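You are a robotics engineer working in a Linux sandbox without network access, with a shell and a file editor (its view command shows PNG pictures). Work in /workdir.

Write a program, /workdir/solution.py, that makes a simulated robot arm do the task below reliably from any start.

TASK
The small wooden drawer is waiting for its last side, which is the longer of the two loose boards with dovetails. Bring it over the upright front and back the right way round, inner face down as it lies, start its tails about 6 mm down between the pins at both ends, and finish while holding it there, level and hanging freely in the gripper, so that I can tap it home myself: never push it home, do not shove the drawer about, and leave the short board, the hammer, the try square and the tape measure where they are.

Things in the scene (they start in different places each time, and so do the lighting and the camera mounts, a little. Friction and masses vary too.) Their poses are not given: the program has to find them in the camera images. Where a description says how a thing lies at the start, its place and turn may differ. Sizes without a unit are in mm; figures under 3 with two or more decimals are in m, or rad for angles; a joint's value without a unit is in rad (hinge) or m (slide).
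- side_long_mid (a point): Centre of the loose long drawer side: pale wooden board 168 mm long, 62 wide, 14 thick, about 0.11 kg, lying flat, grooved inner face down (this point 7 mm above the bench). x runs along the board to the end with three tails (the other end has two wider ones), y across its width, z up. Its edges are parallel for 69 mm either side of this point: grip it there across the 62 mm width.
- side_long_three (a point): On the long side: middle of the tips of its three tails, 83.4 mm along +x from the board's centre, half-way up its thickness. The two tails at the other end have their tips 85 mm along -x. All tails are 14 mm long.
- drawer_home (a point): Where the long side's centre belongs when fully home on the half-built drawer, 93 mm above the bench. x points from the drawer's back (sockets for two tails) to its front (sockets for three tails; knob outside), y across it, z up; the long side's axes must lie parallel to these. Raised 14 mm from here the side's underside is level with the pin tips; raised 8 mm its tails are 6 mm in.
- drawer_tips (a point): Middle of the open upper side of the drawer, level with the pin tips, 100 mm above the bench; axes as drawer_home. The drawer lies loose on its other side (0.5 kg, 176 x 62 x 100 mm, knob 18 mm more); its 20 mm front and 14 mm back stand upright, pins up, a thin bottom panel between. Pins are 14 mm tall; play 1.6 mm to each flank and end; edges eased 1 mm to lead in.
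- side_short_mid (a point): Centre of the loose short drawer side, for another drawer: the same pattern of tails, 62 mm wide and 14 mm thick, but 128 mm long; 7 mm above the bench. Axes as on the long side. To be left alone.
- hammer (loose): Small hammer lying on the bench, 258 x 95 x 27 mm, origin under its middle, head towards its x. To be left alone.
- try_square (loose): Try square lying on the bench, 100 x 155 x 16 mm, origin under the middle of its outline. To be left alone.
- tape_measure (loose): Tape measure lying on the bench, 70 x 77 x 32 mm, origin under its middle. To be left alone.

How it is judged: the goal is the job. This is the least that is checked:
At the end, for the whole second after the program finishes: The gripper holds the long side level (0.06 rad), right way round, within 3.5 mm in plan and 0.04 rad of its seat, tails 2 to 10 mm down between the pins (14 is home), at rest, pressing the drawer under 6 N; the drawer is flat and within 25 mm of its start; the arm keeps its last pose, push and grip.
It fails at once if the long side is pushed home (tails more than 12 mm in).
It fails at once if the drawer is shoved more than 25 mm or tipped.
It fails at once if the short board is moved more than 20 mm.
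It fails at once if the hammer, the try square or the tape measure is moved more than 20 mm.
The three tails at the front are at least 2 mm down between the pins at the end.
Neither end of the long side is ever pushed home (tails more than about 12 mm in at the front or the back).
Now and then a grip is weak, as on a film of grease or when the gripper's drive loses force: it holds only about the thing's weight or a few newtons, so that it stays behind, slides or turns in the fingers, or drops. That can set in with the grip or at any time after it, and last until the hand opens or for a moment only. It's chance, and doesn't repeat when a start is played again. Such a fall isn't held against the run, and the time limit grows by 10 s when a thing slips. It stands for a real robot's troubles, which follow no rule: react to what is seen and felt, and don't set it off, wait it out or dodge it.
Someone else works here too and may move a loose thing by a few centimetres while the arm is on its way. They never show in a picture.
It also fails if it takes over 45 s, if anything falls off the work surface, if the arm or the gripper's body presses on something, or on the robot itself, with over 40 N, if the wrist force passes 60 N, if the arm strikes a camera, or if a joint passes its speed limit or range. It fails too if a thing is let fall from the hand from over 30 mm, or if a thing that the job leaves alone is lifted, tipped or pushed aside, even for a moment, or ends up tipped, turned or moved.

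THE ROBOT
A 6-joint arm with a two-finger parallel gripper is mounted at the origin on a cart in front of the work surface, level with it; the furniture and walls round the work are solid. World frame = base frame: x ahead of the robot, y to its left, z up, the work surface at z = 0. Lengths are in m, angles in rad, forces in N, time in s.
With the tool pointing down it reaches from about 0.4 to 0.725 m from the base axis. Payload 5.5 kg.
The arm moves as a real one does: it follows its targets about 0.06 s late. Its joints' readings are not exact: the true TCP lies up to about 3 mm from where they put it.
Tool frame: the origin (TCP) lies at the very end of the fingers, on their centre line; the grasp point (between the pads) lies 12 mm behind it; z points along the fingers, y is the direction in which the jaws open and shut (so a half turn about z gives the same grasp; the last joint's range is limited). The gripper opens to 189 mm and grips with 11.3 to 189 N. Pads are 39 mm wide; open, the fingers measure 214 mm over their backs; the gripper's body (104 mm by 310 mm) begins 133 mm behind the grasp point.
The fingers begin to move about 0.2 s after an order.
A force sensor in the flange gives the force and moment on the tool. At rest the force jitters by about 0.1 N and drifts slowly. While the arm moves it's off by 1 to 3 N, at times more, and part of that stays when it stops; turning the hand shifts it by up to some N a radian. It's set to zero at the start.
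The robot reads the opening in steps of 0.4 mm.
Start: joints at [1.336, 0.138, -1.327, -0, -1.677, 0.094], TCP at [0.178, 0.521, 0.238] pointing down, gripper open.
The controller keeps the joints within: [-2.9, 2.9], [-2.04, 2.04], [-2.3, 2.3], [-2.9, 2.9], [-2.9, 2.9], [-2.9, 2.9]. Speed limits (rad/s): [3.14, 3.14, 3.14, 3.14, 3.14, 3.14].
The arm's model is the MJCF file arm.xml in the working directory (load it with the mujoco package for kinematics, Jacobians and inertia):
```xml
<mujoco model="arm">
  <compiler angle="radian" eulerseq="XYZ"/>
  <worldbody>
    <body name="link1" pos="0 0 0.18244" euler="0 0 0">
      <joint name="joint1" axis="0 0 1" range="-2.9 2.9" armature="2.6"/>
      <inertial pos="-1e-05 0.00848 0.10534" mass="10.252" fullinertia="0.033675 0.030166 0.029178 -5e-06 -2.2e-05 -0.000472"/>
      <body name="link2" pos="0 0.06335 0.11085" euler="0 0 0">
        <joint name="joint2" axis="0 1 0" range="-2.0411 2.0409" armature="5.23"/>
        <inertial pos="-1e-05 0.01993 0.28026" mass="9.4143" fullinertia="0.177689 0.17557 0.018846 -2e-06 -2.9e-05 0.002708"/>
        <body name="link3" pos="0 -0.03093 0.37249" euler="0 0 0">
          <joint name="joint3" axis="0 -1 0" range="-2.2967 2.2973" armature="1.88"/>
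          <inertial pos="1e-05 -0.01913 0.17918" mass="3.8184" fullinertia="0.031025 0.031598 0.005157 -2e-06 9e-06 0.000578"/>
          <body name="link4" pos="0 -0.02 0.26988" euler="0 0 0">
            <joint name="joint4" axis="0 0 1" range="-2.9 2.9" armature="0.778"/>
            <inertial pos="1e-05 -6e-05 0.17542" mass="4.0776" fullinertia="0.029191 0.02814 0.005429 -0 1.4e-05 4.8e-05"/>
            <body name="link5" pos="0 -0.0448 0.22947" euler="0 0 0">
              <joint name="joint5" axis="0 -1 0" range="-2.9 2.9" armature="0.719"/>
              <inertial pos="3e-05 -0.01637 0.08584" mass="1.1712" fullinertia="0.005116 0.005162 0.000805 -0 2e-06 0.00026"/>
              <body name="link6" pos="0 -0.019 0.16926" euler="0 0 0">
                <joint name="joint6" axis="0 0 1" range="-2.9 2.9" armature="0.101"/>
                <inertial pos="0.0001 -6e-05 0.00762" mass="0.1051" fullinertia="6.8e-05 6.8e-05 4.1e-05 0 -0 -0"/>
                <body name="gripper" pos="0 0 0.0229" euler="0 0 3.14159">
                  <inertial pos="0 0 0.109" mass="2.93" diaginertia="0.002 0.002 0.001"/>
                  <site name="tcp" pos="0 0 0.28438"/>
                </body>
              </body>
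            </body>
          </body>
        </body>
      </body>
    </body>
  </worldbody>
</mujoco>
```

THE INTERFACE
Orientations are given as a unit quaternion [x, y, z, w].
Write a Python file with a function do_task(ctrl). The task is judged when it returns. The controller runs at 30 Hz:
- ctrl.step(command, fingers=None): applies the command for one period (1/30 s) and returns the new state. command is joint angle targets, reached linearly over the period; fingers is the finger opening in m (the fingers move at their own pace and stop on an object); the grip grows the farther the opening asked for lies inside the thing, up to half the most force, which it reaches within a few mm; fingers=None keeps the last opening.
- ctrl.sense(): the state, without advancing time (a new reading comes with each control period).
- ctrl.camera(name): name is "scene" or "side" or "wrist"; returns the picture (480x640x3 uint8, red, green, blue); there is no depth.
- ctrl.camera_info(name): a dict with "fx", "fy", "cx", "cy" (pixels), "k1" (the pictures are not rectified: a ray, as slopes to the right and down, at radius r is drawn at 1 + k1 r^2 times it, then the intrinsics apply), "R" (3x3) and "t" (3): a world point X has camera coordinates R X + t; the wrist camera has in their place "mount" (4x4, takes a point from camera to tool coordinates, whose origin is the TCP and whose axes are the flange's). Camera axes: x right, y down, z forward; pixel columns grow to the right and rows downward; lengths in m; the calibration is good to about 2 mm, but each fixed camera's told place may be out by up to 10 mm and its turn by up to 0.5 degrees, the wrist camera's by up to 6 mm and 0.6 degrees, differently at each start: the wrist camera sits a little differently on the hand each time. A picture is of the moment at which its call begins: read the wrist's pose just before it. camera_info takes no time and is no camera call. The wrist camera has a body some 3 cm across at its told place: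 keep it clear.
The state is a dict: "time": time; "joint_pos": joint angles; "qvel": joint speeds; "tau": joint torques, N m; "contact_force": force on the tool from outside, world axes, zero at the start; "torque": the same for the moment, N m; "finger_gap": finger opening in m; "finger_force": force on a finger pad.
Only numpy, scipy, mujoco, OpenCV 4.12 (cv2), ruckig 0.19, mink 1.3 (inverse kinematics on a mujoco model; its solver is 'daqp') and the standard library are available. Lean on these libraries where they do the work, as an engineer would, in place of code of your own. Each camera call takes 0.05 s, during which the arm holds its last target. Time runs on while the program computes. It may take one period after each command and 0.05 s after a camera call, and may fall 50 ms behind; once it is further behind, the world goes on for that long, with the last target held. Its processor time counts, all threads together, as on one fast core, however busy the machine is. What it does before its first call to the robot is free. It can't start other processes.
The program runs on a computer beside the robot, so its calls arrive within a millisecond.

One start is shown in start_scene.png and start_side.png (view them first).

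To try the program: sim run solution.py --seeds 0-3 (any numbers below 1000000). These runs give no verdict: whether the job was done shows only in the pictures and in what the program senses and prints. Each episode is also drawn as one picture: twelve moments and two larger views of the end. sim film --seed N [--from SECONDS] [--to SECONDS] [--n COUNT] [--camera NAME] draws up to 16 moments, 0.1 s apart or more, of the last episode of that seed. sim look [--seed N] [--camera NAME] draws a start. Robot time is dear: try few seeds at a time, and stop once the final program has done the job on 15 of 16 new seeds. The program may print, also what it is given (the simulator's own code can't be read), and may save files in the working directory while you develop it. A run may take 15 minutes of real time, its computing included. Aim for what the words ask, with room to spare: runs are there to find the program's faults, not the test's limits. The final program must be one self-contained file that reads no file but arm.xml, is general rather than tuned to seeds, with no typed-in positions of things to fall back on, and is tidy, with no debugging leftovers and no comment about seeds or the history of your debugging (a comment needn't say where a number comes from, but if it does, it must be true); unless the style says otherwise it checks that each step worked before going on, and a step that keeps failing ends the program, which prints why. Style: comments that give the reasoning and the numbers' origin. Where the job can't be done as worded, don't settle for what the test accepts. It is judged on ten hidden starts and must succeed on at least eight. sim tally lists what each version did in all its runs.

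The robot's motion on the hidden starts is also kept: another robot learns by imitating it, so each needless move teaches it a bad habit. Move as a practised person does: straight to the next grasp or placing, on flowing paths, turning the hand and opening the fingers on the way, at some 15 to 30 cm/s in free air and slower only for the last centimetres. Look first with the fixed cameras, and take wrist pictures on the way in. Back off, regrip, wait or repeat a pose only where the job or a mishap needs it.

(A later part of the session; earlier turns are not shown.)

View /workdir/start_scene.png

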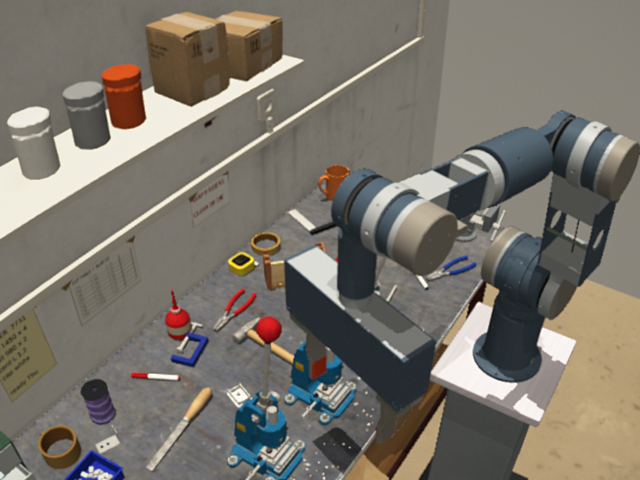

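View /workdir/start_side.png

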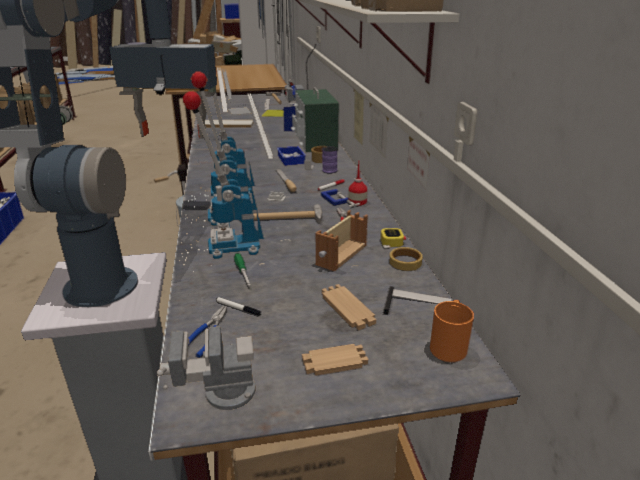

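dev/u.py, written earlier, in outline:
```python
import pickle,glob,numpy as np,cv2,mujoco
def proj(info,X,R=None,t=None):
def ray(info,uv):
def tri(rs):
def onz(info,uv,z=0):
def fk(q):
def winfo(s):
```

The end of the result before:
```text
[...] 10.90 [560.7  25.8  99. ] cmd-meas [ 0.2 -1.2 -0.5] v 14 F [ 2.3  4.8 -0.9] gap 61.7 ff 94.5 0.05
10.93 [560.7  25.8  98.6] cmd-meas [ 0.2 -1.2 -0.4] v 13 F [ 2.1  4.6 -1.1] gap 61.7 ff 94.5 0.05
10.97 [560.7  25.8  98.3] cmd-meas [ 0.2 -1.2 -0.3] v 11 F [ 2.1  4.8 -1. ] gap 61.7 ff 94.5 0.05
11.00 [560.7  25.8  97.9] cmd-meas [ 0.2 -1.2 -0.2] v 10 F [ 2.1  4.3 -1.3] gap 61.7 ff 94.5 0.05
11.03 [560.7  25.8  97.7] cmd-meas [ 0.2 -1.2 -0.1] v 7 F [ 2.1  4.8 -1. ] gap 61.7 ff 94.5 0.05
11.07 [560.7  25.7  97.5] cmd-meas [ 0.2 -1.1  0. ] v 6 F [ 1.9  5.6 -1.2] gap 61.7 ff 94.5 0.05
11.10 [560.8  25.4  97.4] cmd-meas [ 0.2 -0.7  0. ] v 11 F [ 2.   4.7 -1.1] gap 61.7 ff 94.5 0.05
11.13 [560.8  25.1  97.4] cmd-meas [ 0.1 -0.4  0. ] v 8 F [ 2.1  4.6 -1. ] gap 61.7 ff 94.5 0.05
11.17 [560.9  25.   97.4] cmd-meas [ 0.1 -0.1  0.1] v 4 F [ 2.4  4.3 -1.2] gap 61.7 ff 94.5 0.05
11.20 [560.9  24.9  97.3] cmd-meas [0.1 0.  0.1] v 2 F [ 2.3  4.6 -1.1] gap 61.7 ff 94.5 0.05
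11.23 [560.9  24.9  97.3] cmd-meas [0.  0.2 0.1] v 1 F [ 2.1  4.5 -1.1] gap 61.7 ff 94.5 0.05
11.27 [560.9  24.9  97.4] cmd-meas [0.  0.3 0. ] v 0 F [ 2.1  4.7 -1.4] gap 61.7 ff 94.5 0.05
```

```bash
cd /workdir; cat > dev/jl.py <<'E'
from u import *
import u,sys
np.set_printoptions(precision=1,suppress=True,linewidth=220,formatter={'float':lambda v:f'{v:6.1f}'})
sh,log=pickle.load(open(f'data/r_{sys.argv[1]}.pkl','rb'));t0,t1=map(float,sys.argv[2:4])
for i,(q,f,s) in enumerate(log):
    if t0<=s['time']<=t1:
        u._d.qpos[:]=s['joint_pos'];u._d.qvel[:]=0;mujoco.mj_forward(u._m,u._d)
        J=[0,1,2,4,5]
        print(f"{s['time']:5.2f} dcmd",(q-log[i-1][0])[J]*1e3,'dq',(s['joint_pos']-log[i-1][2]['joint_pos'])[J]*1e3,'e',(q-s['joint_pos'])[J]*1e3,'tau',(s['tau']-u._d.qfrc_bias)[J])
E
python dev/jl.py 71108 6.5 7.5; python dev/jl.py 71108 9.3 11.3
```

```text
 6.52 dcmd [  -0.0    0.0   -0.0    0.1    0.0] dq [  -0.0    0.1   -0.1    0.2   -0.0] e [  -0.1    0.1   -0.1    0.1   -0.3] tau [  10.6   25.9  -23.1    3.7   -0.7]
 6.55 dcmd [  -0.0    0.0   -0.0    0.0    0.0] dq [   0.0    0.0   -0.1    0.1   -0.0] e [  -0.1    0.1   -0.1    0.0   -0.2] tau [  10.5   26.1  -23.2    3.7   -0.6]
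 6.58 dcmd [  -0.0    0.0   -0.0    0.0    0.0] dq [  -0.0    0.0   -0.0    0.0    0.0] e [  -0.1    0.1   -0.1   -0.0   -0.2] tau [  10.3   26.3  -23.3    3.7   -0.7]
 6.62 dcmd [  -0.0    0.0   -0.0    0.0    0.0] dq [  -0.0    0.0    0.0    0.0   -0.0] e [  -0.1    0.1   -0.1   -0.0   -0.1] tau [  10.2   26.4  -23.4    3.7   -0.6]
 6.65 dcmd [  -0.0    0.0   -0.0    0.0    0.0] dq [  -0.0   -0.0   -0.0   -0.0    0.0] e [  -0.1    0.1   -0.1   -0.0   -0.1] tau [  10.1   26.6  -23.4    3.7   -0.6]
 6.73 dcmd [  -0.0    0.0    0.0   -0.0    0.0] dq [   0.0    0.0   -0.0   -0.0   -0.0] e [  -0.2    0.1   -0.1   -0.0   -0.1] tau [   9.9   26.9  -23.5    3.7   -0.6]
 6.77 dcmd [  -0.0   -0.1    0.1   -0.2    0.0] dq [  -0.0   -0.0   -0.0    0.0    0.0] e [  -0.2    0.1    0.0   -0.3   -0.0] tau [   9.7   26.4  -23.1    3.5   -0.6]
 6.80 dcmd [  -0.0   -0.2    0.3   -0.6    0.0] dq [   0.0    0.0    0.0   -0.0    0.0] e [  -0.2   -0.1    0.4   -0.8    0.0] tau [   9.5   24.5  -21.5    2.9   -0.6]
 6.83 dcmd [  -0.0   -0.4    0.7   -1.2    0.0] dq [   0.0   -0.0    0.0   -0.0   -0.0] e [  -0.2   -0.6    1.1   -2.0    0.0] tau [   9.3   20.1  -18.1    1.5   -0.6]
 6.87 dcmd [  -0.0   -0.8    1.3   -2.1    0.0] dq [  -0.0   -0.0   -0.0    0.0    0.0] e [  -0.2   -1.3    2.4   -4.1    0.1] tau [   9.1   12.1  -11.7   -1.1   -0.6]
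 6.90 dcmd [  -0.0   -1.2    2.1   -3.3    0.0] dq [   0.0    0.0    0.0   -0.0   -0.0] e [  -0.2   -2.5    4.5   -7.4    0.1] tau [   8.9   -0.9   -1.2   -5.0   -0.6]
 6.93 dcmd [  -0.0   -1.7    3.0   -4.8    0.0] dq [   0.0   -0.0    0.0   -1.4    0.0] e [  -0.3   -4.2    7.5  -10.7    0.2] tau [   8.7  -20.1   14.8   -6.5   -0.6]
 6.97 dcmd [  -0.0   -2.3    4.2   -6.4    0.0] dq [  -0.0   -0.1    0.3   -4.0    0.0] e [  -0.3   -6.4   11.5  -13.1    0.2] tau [   8.5  -37.6   30.0   -6.2   -0.5]
 7.00 dcmd [   0.0   -2.5    4.8   -7.2    0.0] dq [  -0.0   -0.8    1.8   -6.7   -0.0] e [  -0.2   -8.0   14.5  -13.6    0.2] tau [   8.5  -43.5   35.0   -4.4   -0.5]
 7.08 dcmd [   0.0   -2.8    5.9   -8.7    0.0] dq [   0.0   -4.0    7.8  -12.5    0.0] e [  -0.2   -6.9   12.6   -9.9    0.2] tau [   8.2  -36.3   30.6   -5.6   -0.5]
 7.12 dcmd [   0.0   -3.1    7.0  -10.1    0.0] dq [  -0.0   -1.8    4.2   -5.3   -0.0] e [  -0.2   -8.2   15.4  -14.7    0.2] tau [   8.2  -44.4   35.3   -6.4   -0.5]
 7.15 dcmd [   0.0   -3.3    8.0  -11.3    0.0] dq [  -0.0   -2.8    6.4   -8.8    0.0] e [  -0.2   -8.6   17.0  -17.1    0.2] tau [   8.1  -41.1   34.1   -5.5   -0.4]
 7.18 dcmd [   0.0   -3.3    8.9  -12.2    0.0] dq [  -0.0   -3.6    8.1  -11.0   -0.0] e [  -0.2   -8.4   17.8  -18.4    0.3] tau [   8.1  -34.2   30.4   -4.8   -0.4]
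 7.22 dcmd [   0.0   -3.2    9.7  -13.0    0.0] dq [   0.0   -3.8    9.2  -11.9    0.0] e [  -0.2   -7.9   18.3  -19.5    0.3] tau [   8.1  -30.0   28.4   -4.9   -0.4]
 7.25 dcmd [   0.0   -3.1   10.4  -13.4    0.0] dq [  -0.0   -3.7    9.8  -12.5    0.0] e [  -0.2   -7.3   18.9  -20.4    0.3] tau [   8.1  -28.4   27.9   -5.0   -0.4]
 7.28 dcmd [   0.0   -2.8   10.9  -13.7    0.0] dq [  -0.0   -3.4   10.3  -13.1   -0.0] e [  -0.2   -6.7   19.5  -21.0    0.3] tau [   8.2  -27.7   27.7   -4.9   -0.4]
 7.32 dcmd [   0.0   -2.6   11.2  -13.8   -0.2] dq [   0.0   -3.1   10.8  -13.5   -0.0] e [  -0.2   -6.1   19.9  -21.3    0.1] tau [   8.3  -27.3   27.5   -4.8   -0.4]
 7.35 dcmd [   0.1   -2.5   11.1  -13.6   -0.8] dq [   0.0   -2.9   11.1  -13.7    0.0] e [  -0.0   -5.8   19.9  -21.2   -0.6] tau [   9.2  -27.3   27.0   -4.6   -0.6]
 7.38 dcmd [   0.4   -2.7   10.4  -13.1   -2.1] dq [  -0.0   -2.7   11.1  -13.6   -0.2] e [   0.4   -5.8   19.3  -20.7   -2.5] tau [  11.5  -27.8   26.1   -4.5   -0.8]
 7.42 dcmd [   0.7   -3.3    8.9  -12.2   -4.3] dq [   0.1   -2.8   10.6  -13.2   -1.7] e [   1.0   -6.3   17.6  -19.7   -5.1] tau [  13.5  -28.8   24.6   -4.4   -0.8]
 7.45 dcmd [   1.3   -4.2    6.6  -10.8   -7.4] dq [   0.4   -3.2    9.5  -12.5   -3.6] e [   1.9   -7.3   14.7  -18.0   -8.8] tau [  14.0  -30.2   22.8   -4.2   -0.9]
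 7.48 dcmd [   1.9   -5.6    3.4   -9.0  -11.4] dq [   0.9   -3.9    7.5  -11.3   -6.3] e [   2.9   -9.0   10.6  -15.7  -13.9] tau [  15.0  -31.8   20.6   -4.0   -1.0]
 9.32 dcmd [   6.2    2.6    2.8   -0.5  -19.4] dq [   8.0    2.9    3.4    0.0  -25.0] e [  10.6    8.5    7.7   -1.2  -32.3] tau [   8.4   23.6   24.3   -4.1   -0.6]
 9.35 dcmd [   4.6    2.1    2.2   -0.3  -14.7] dq [   6.9    2.7    3.1   -0.0  -21.0] e [   8.3    7.8    6.8   -1.5  -26.0] tau [   6.9   22.8   23.7   -4.6   -0.6]
 9.38 dcmd [   3.2    1.6    1.4    0.0  -10.5] dq [   5.5    2.3    2.5    0.0  -16.8] e [   6.0    7.1    5.7   -1.5  -19.8] tau [   6.4   22.4   23.2   -4.8   -0.5]
 9.42 dcmd [   2.0    1.2    0.6    0.4   -6.9] dq [   4.1    1.9    1.8   -0.0  -12.6] e [   3.9    6.4    4.5   -1.1  -14.1] tau [   6.6   22.4   22.8   -4.5   -0.5]
 9.45 dcmd [   1.1    0.8   -0.1    0.7   -4.1] dq [   2.7    1.5    1.1   -0.0   -8.9] e [   2.3    5.8    3.4   -0.3   -9.3] tau [   7.5   23.8   22.7   -3.8   -0.5]
 9.48 dcmd [   0.4    0.6   -0.7    1.1   -2.1] dq [   1.6    1.2    0.6    0.0   -5.8] e [   1.1    5.1    2.1    0.8   -5.7] tau [   8.1   23.8   22.3   -2.6   -0.5]
 9.52 dcmd [   0.1    0.9   -0.8    1.4   -1.1] dq [   0.8    1.1    0.0   -0.0   -3.5] e [   0.4    4.9    1.3    2.3   -3.3] tau [   8.9   24.8   20.7   -0.8   -0.6]
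 9.55 dcmd [  -0.1    0.8   -1.2    1.9   -0.5] dq [   0.2    1.2   -0.0   -0.0   -1.9] e [   0.0    4.6    0.0    4.2   -1.8] tau [   9.7   24.3   15.7    1.8   -0.6]
 9.58 dcmd [  -0.1    0.8   -1.6    2.4   -0.3] dq [  -0.0    1.3   -0.0    0.0   -1.0] e [  -0.1    4.1   -1.6    6.5   -1.1] tau [   8.5   23.6    8.5    4.8   -0.6]
 9.62 dcmd [  -0.1    0.7   -2.0    2.8   -0.2] dq [   0.0    1.2   -0.0    1.2   -0.6] e [  -0.2    3.6   -3.5    8.1   -0.7] tau [   7.2   23.2   -0.9    5.3   -0.6]
 9.65 dcmd [  -0.1    0.6   -2.2    3.0   -0.1] dq [   0.0    1.2    0.0    2.8   -0.3] e [  -0.3    3.1   -5.8    8.4   -0.5] tau [   6.6   22.9  -12.5    4.6   -0.6]
 9.68 dcmd [  -0.1    0.6   -2.5    3.0   -0.0] dq [   0.0    1.0   -0.0    3.5   -0.2] e [  -0.3    2.6   -8.3    7.8   -0.3] tau [   6.2   22.8  -26.3    4.0   -0.6]
 9.72 dcmd [  -0.0    0.5   -2.6    2.7   -0.0] dq [  -0.0    0.8   -0.7    3.8   -0.1] e [  -0.4    2.2  -10.1    6.7   -0.2] tau [   5.8   25.7  -27.5    3.2   -0.7]
 9.75 dcmd [  -0.0    0.4   -2.6    2.4    0.0] dq [  -0.0    0.7   -2.1    3.5   -0.0] e [  -0.4    1.9  -10.7    5.6   -0.1] tau [   5.5   24.8  -26.3    3.1   -0.6]
 9.78 dcmd [  -0.0    0.3   -2.4    2.0    0.0] dq [   0.0    0.7   -2.8    2.8   -0.0] e [  -0.4    1.6  -10.2    4.8   -0.1] tau [   5.2   23.6  -24.6    3.4   -0.6]
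 9.82 dcmd [  -0.0    0.2   -2.0    1.6    0.0] dq [   0.0    0.6   -3.1    2.3   -0.0] e [  -0.5    1.2   -9.1    4.1   -0.1] tau [   4.9   22.5  -23.2    3.6   -0.6]
 9.85 dcmd [  -0.0    0.2   -1.6    1.3    0.0] dq [  -0.0    0.5   -3.0    1.9   -0.0] e [  -0.5    0.8   -7.7    3.5   -0.0] tau [   4.4   21.9  -22.2    3.7   -0.6]
 9.88 dcmd [  -0.0    0.1   -1.1    0.9    0.0] dq [  -0.0    0.4   -2.6    1.5   -0.0] e [  -0.5    0.5   -6.3    2.9    0.0] tau [   4.0   21.6  -21.7    3.7   -0.6]
 9.92 dcmd [  -0.0    0.0   -0.7    0.6    0.0] dq [   0.0    0.3   -2.1    1.2    0.0] e [  -0.6    0.3   -4.9    2.2    0.0] tau [   3.5   21.6  -21.5    3.7   -0.6]
10.00 dcmd [  -0.0   -0.0   -0.4    0.4    0.0] dq [   0.0    0.2   -2.7    1.5   -0.0] e [  -0.6    0.0   -2.6    1.1    0.1] tau [   2.6   22.5  -22.6    3.8   -0.6]
10.03 dcmd [  -0.0   -0.1    0.0    0.1    0.0] dq [   0.0    0.0   -0.6    0.3    0.0] e [  -0.7   -0.1   -2.0    0.9    0.1] tau [   2.0   21.5  -22.4    3.7   -0.6]
10.07 dcmd [  -0.1   -0.1    0.1    0.0    0.0] dq [   0.0   -0.0   -0.4    0.3    0.0] e [  -0.7   -0.2   -1.5    0.7    0.1] tau [   1.3   20.3  -22.3    3.7   -0.6]
10.10 dcmd [  -0.1   -0.1    0.2    0.0    0.0] dq [  -0.0   -0.0   -0.2    0.2    0.0] e [  -0.8   -0.3   -1.1    0.5    0.1] tau [   0.6   19.2  -22.4    3.7   -0.6]
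10.13 dcmd [  -0.1   -0.1    0.2    0.0    0.0] dq [  -0.0   -0.0   -0.1    0.1    0.0] e [  -0.8   -0.4   -0.9    0.4    0.1] tau [  -0.3   18.0  -22.6    3.7   -0.6]
10.17 dcmd [  -0.1   -0.1    0.1    0.1   -0.0] dq [  -0.0    0.0   -0.0    0.1   -0.0] e [  -0.9   -0.5   -0.7    0.4    0.1] tau [  -1.2   16.9  -22.8    3.8   -0.6]
10.20 dcmd [  -0.1   -0.1    0.0    0.2   -0.0] dq [   0.0   -0.0   -0.0    0.1   -0.0] e [  -1.0   -0.5   -0.7    0.5    0.1] tau [  -2.2   16.0  -22.9    3.8   -0.6]
10.23 dcmd [  -0.1   -0.0   -0.1    0.3   -0.0] dq [  -0.0    0.0   -0.1    0.2   -0.0] e [  -1.1   -0.6   -0.7    0.6    0.1] tau [  -3.4   15.2  -23.0    3.8   -0.6]
10.27 dcmd [  -0.1   -0.0   -0.2    0.4   -0.0] dq [   0.0   -0.0   -0.1    0.3   -0.0] e [  -1.2   -0.6   -0.7    0.7    0.0] tau [  -4.6   14.6  -23.1    3.8   -0.6]
10.30 dcmd [  -0.1    0.0   -0.3    0.6   -0.0] dq [  -0.0    0.0   -0.2    0.4    0.0] e [  -1.4   -0.6   -0.8    0.9    0.0] tau [  -5.8   14.3  -23.1    3.8   -0.6]
10.33 dcmd [  -0.1    0.1   -0.4    0.7   -0.0] dq [   0.0   -0.0   -0.3    0.5   -0.0] e [  -1.5   -0.5   -0.9    1.0   -0.0] tau [  -7.2   14.3  -23.2    3.8   -0.6]
10.37 dcmd [  -0.1    0.1   -0.5    0.8   -0.0] dq [  -0.0    0.0   -0.4    0.6    0.0] e [  -1.6   -0.4   -0.9    1.1   -0.0] tau [  -8.6   14.6  -23.2    3.8   -0.6]
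10.40 dcmd [  -0.1    0.1   -0.5    0.8   -0.0] dq [   0.0   -0.0   -0.5    0.7    0.0] e [  -1.7   -0.3   -1.0    1.2   -0.1] tau [ -10.0   15.3  -23.2    3.8   -0.6]
10.43 dcmd [  -0.1    0.2   -0.6    0.9   -0.0] dq [   0.0   -0.0   -0.6    0.8    0.0] e [  -1.8   -0.1   -1.1    1.3   -0.1] tau [ -11.4   16.5  -23.2    3.8   -0.6]
10.47 dcmd [  -0.1    0.2   -0.7    0.9   -0.0] dq [  -0.0    0.0   -0.6    0.9   -0.0] e [  -1.9    0.0   -1.1    1.4   -0.1] tau [ -12.9   18.0  -23.1    3.8   -0.6]
10.50 dcmd [  -0.1    0.2   -0.7    1.0   -0.0] dq [  -0.1   -0.0   -0.7    1.0   -0.0] e [  -1.9    0.3   -1.1    1.4   -0.1] tau [ -11.7   20.0  -23.1    3.8   -0.6]
10.53 dcmd [  -0.1    0.3   -0.7    1.0   -0.0] dq [  -0.3    0.0   -0.7    1.0    0.0] e [  -1.8    0.5   -1.1    1.4   -0.1] tau [ -11.0   22.5  -23.1    3.8   -0.7]
10.57 dcmd [  -0.1    0.3   -0.7    1.0   -0.0] dq [  -0.2   -0.0   -0.7    1.0    0.0] e [  -1.6    0.8   -1.1    1.4   -0.2] tau [ -10.9   25.5  -23.0    3.8   -0.7]
10.60 dcmd [  -0.0    0.3   -0.7    1.0   -0.0] dq [  -0.2    0.0   -0.7    1.0   -0.0] e [  -1.3    1.1   -1.1    1.4   -0.2] tau [ -10.9   25.7  -23.4    3.8   -0.7]
10.63 dcmd [   0.0    0.3   -0.7    1.0   -0.0] dq [  -0.2    0.3   -0.7    1.0   -0.0] e [  -1.1    1.1   -1.1    1.4   -0.2] tau [ -10.8   24.2  -23.3    3.8   -0.7]
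10.67 dcmd [   0.0    0.3   -0.7    1.0   -0.0] dq [  -0.2    0.4   -0.7    1.0    0.0] e [  -0.9    1.1   -1.1    1.4   -0.2] tau [ -10.8   23.8  -23.1    3.8   -0.7]
10.70 dcmd [   0.1    0.3   -0.7    1.0   -0.0] dq [  -0.1    0.4   -0.8    1.0   -0.0] e [  -0.7    1.0   -1.1    1.4   -0.3] tau [ -10.8   23.5  -23.0    3.8   -0.8]
10.73 dcmd [   0.1    0.3   -0.7    1.0   -0.0] dq [  -0.1    0.4   -0.8    1.0    0.0] e [  -0.5    0.9   -1.1    1.4   -0.3] tau [ -10.8   23.4  -23.0    3.8   -0.8]
10.77 dcmd [   0.1    0.3   -0.7    1.0   -0.0] dq [  -0.1    0.4   -0.8    1.0   -0.1] e [  -0.4    0.8   -1.0    1.4   -0.3] tau [ -10.8   23.3  -23.0    3.8   -0.7]
10.80 dcmd [   0.1    0.3   -0.7    1.0   -0.0] dq [  -0.0    0.3   -0.7    1.0   -0.3] e [  -0.3    0.7   -1.0    1.4    0.0] tau [ -10.8   23.2  -22.9    3.8   -0.6]
10.83 dcmd [   0.1    0.2   -0.7    0.9    0.0] dq [   0.0    0.3   -0.7    1.0   -0.0] e [  -0.2    0.6   -1.0    1.3    0.1] tau [ -10.7   23.2  -22.9    3.8   -0.6]
10.87 dcmd [   0.1    0.2   -0.6    0.9    0.0] dq [  -0.0    0.3   -0.7    0.9    0.0] e [  -0.1    0.5   -0.9    1.3    0.1] tau [ -10.4   23.2  -22.8    3.8   -0.6]
10.90 dcmd [   0.1    0.2   -0.6    0.8    0.0] dq [   0.0    0.3   -0.6    0.9   -0.0] e [   0.0    0.4   -0.8    1.1    0.2] tau [ -10.1   23.1  -22.8    3.7   -0.6]
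10.93 dcmd [   0.1    0.1   -0.5    0.7    0.0] dq [   0.0    0.2   -0.6    0.8   -0.0] e [   0.1    0.4   -0.7    1.0    0.2] tau [  -9.6   23.1  -22.7    3.7   -0.6]
10.97 dcmd [   0.1    0.1   -0.4    0.6    0.0] dq [   0.0    0.2   -0.5    0.7    0.0] e [   0.2    0.3   -0.6    0.8    0.2] tau [  -9.2   23.0  -22.7    3.7   -0.6]
11.00 dcmd [   0.1    0.1   -0.3    0.5    0.0] dq [   0.0    0.2   -0.5    0.6    0.0] e [   0.3    0.2   -0.5    0.7    0.2] tau [  -8.7   23.0  -22.6    3.7   -0.6]
11.03 dcmd [   0.1    0.1   -0.3    0.3    0.0] dq [  -0.0    0.1   -0.4    0.5   -0.0] e [   0.4    0.2   -0.3    0.5    0.3] tau [  -8.1   23.0  -22.6    3.7   -0.5]
11.07 dcmd [   0.1    0.0   -0.2    0.2    0.0] dq [   0.0    0.1   -0.3    0.4   -0.0] e [   0.5    0.1   -0.2    0.4    0.3] tau [  -7.5   22.9  -22.5    3.7   -0.5]
11.10 dcmd [   0.1    0.0   -0.1    0.2    0.0] dq [   0.0    0.1   -0.2    0.3   -0.0] e [   0.6    0.1   -0.1    0.3    0.3] tau [  -6.8   23.0  -22.6    3.7   -0.5]
11.13 dcmd [   0.1    0.0   -0.1    0.1    0.0] dq [  -0.0    0.0   -0.1    0.2    0.0] e [   0.7    0.0   -0.1    0.2    0.3] tau [  -6.1   23.2  -22.7    3.7   -0.5]
11.17 dcmd [   0.1   -0.0   -0.0    0.0    0.0] dq [   0.0    0.0   -0.1    0.1   -0.0] e [   0.8    0.0   -0.0    0.1    0.4] tau [  -5.3   23.2  -22.7    3.7   -0.4]
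11.20 dcmd [   0.1   -0.0   -0.0    0.0    0.0] dq [   0.0    0.0   -0.0    0.1    0.0] e [   0.9   -0.0   -0.0    0.0    0.4] tau [  -4.4   23.1  -22.8    3.7   -0.4]
11.23 dcmd [   0.1   -0.0   -0.0    0.0    0.0] dq [  -0.0   -0.0   -0.0    0.0   -0.0] e [   1.0   -0.0   -0.0   -0.0    0.4] tau [  -3.5   23.0  -22.8    3.7   -0.4]
11.27 dcmd [   0.1   -0.0   -0.0    0.0    0.0] dq [   0.0   -0.0    0.0    0.0    0.0] e [   1.1   -0.0   -0.0   -0.0    0.4] tau [  -2.5   22.8  -22.8    3.7   -0.3]
```

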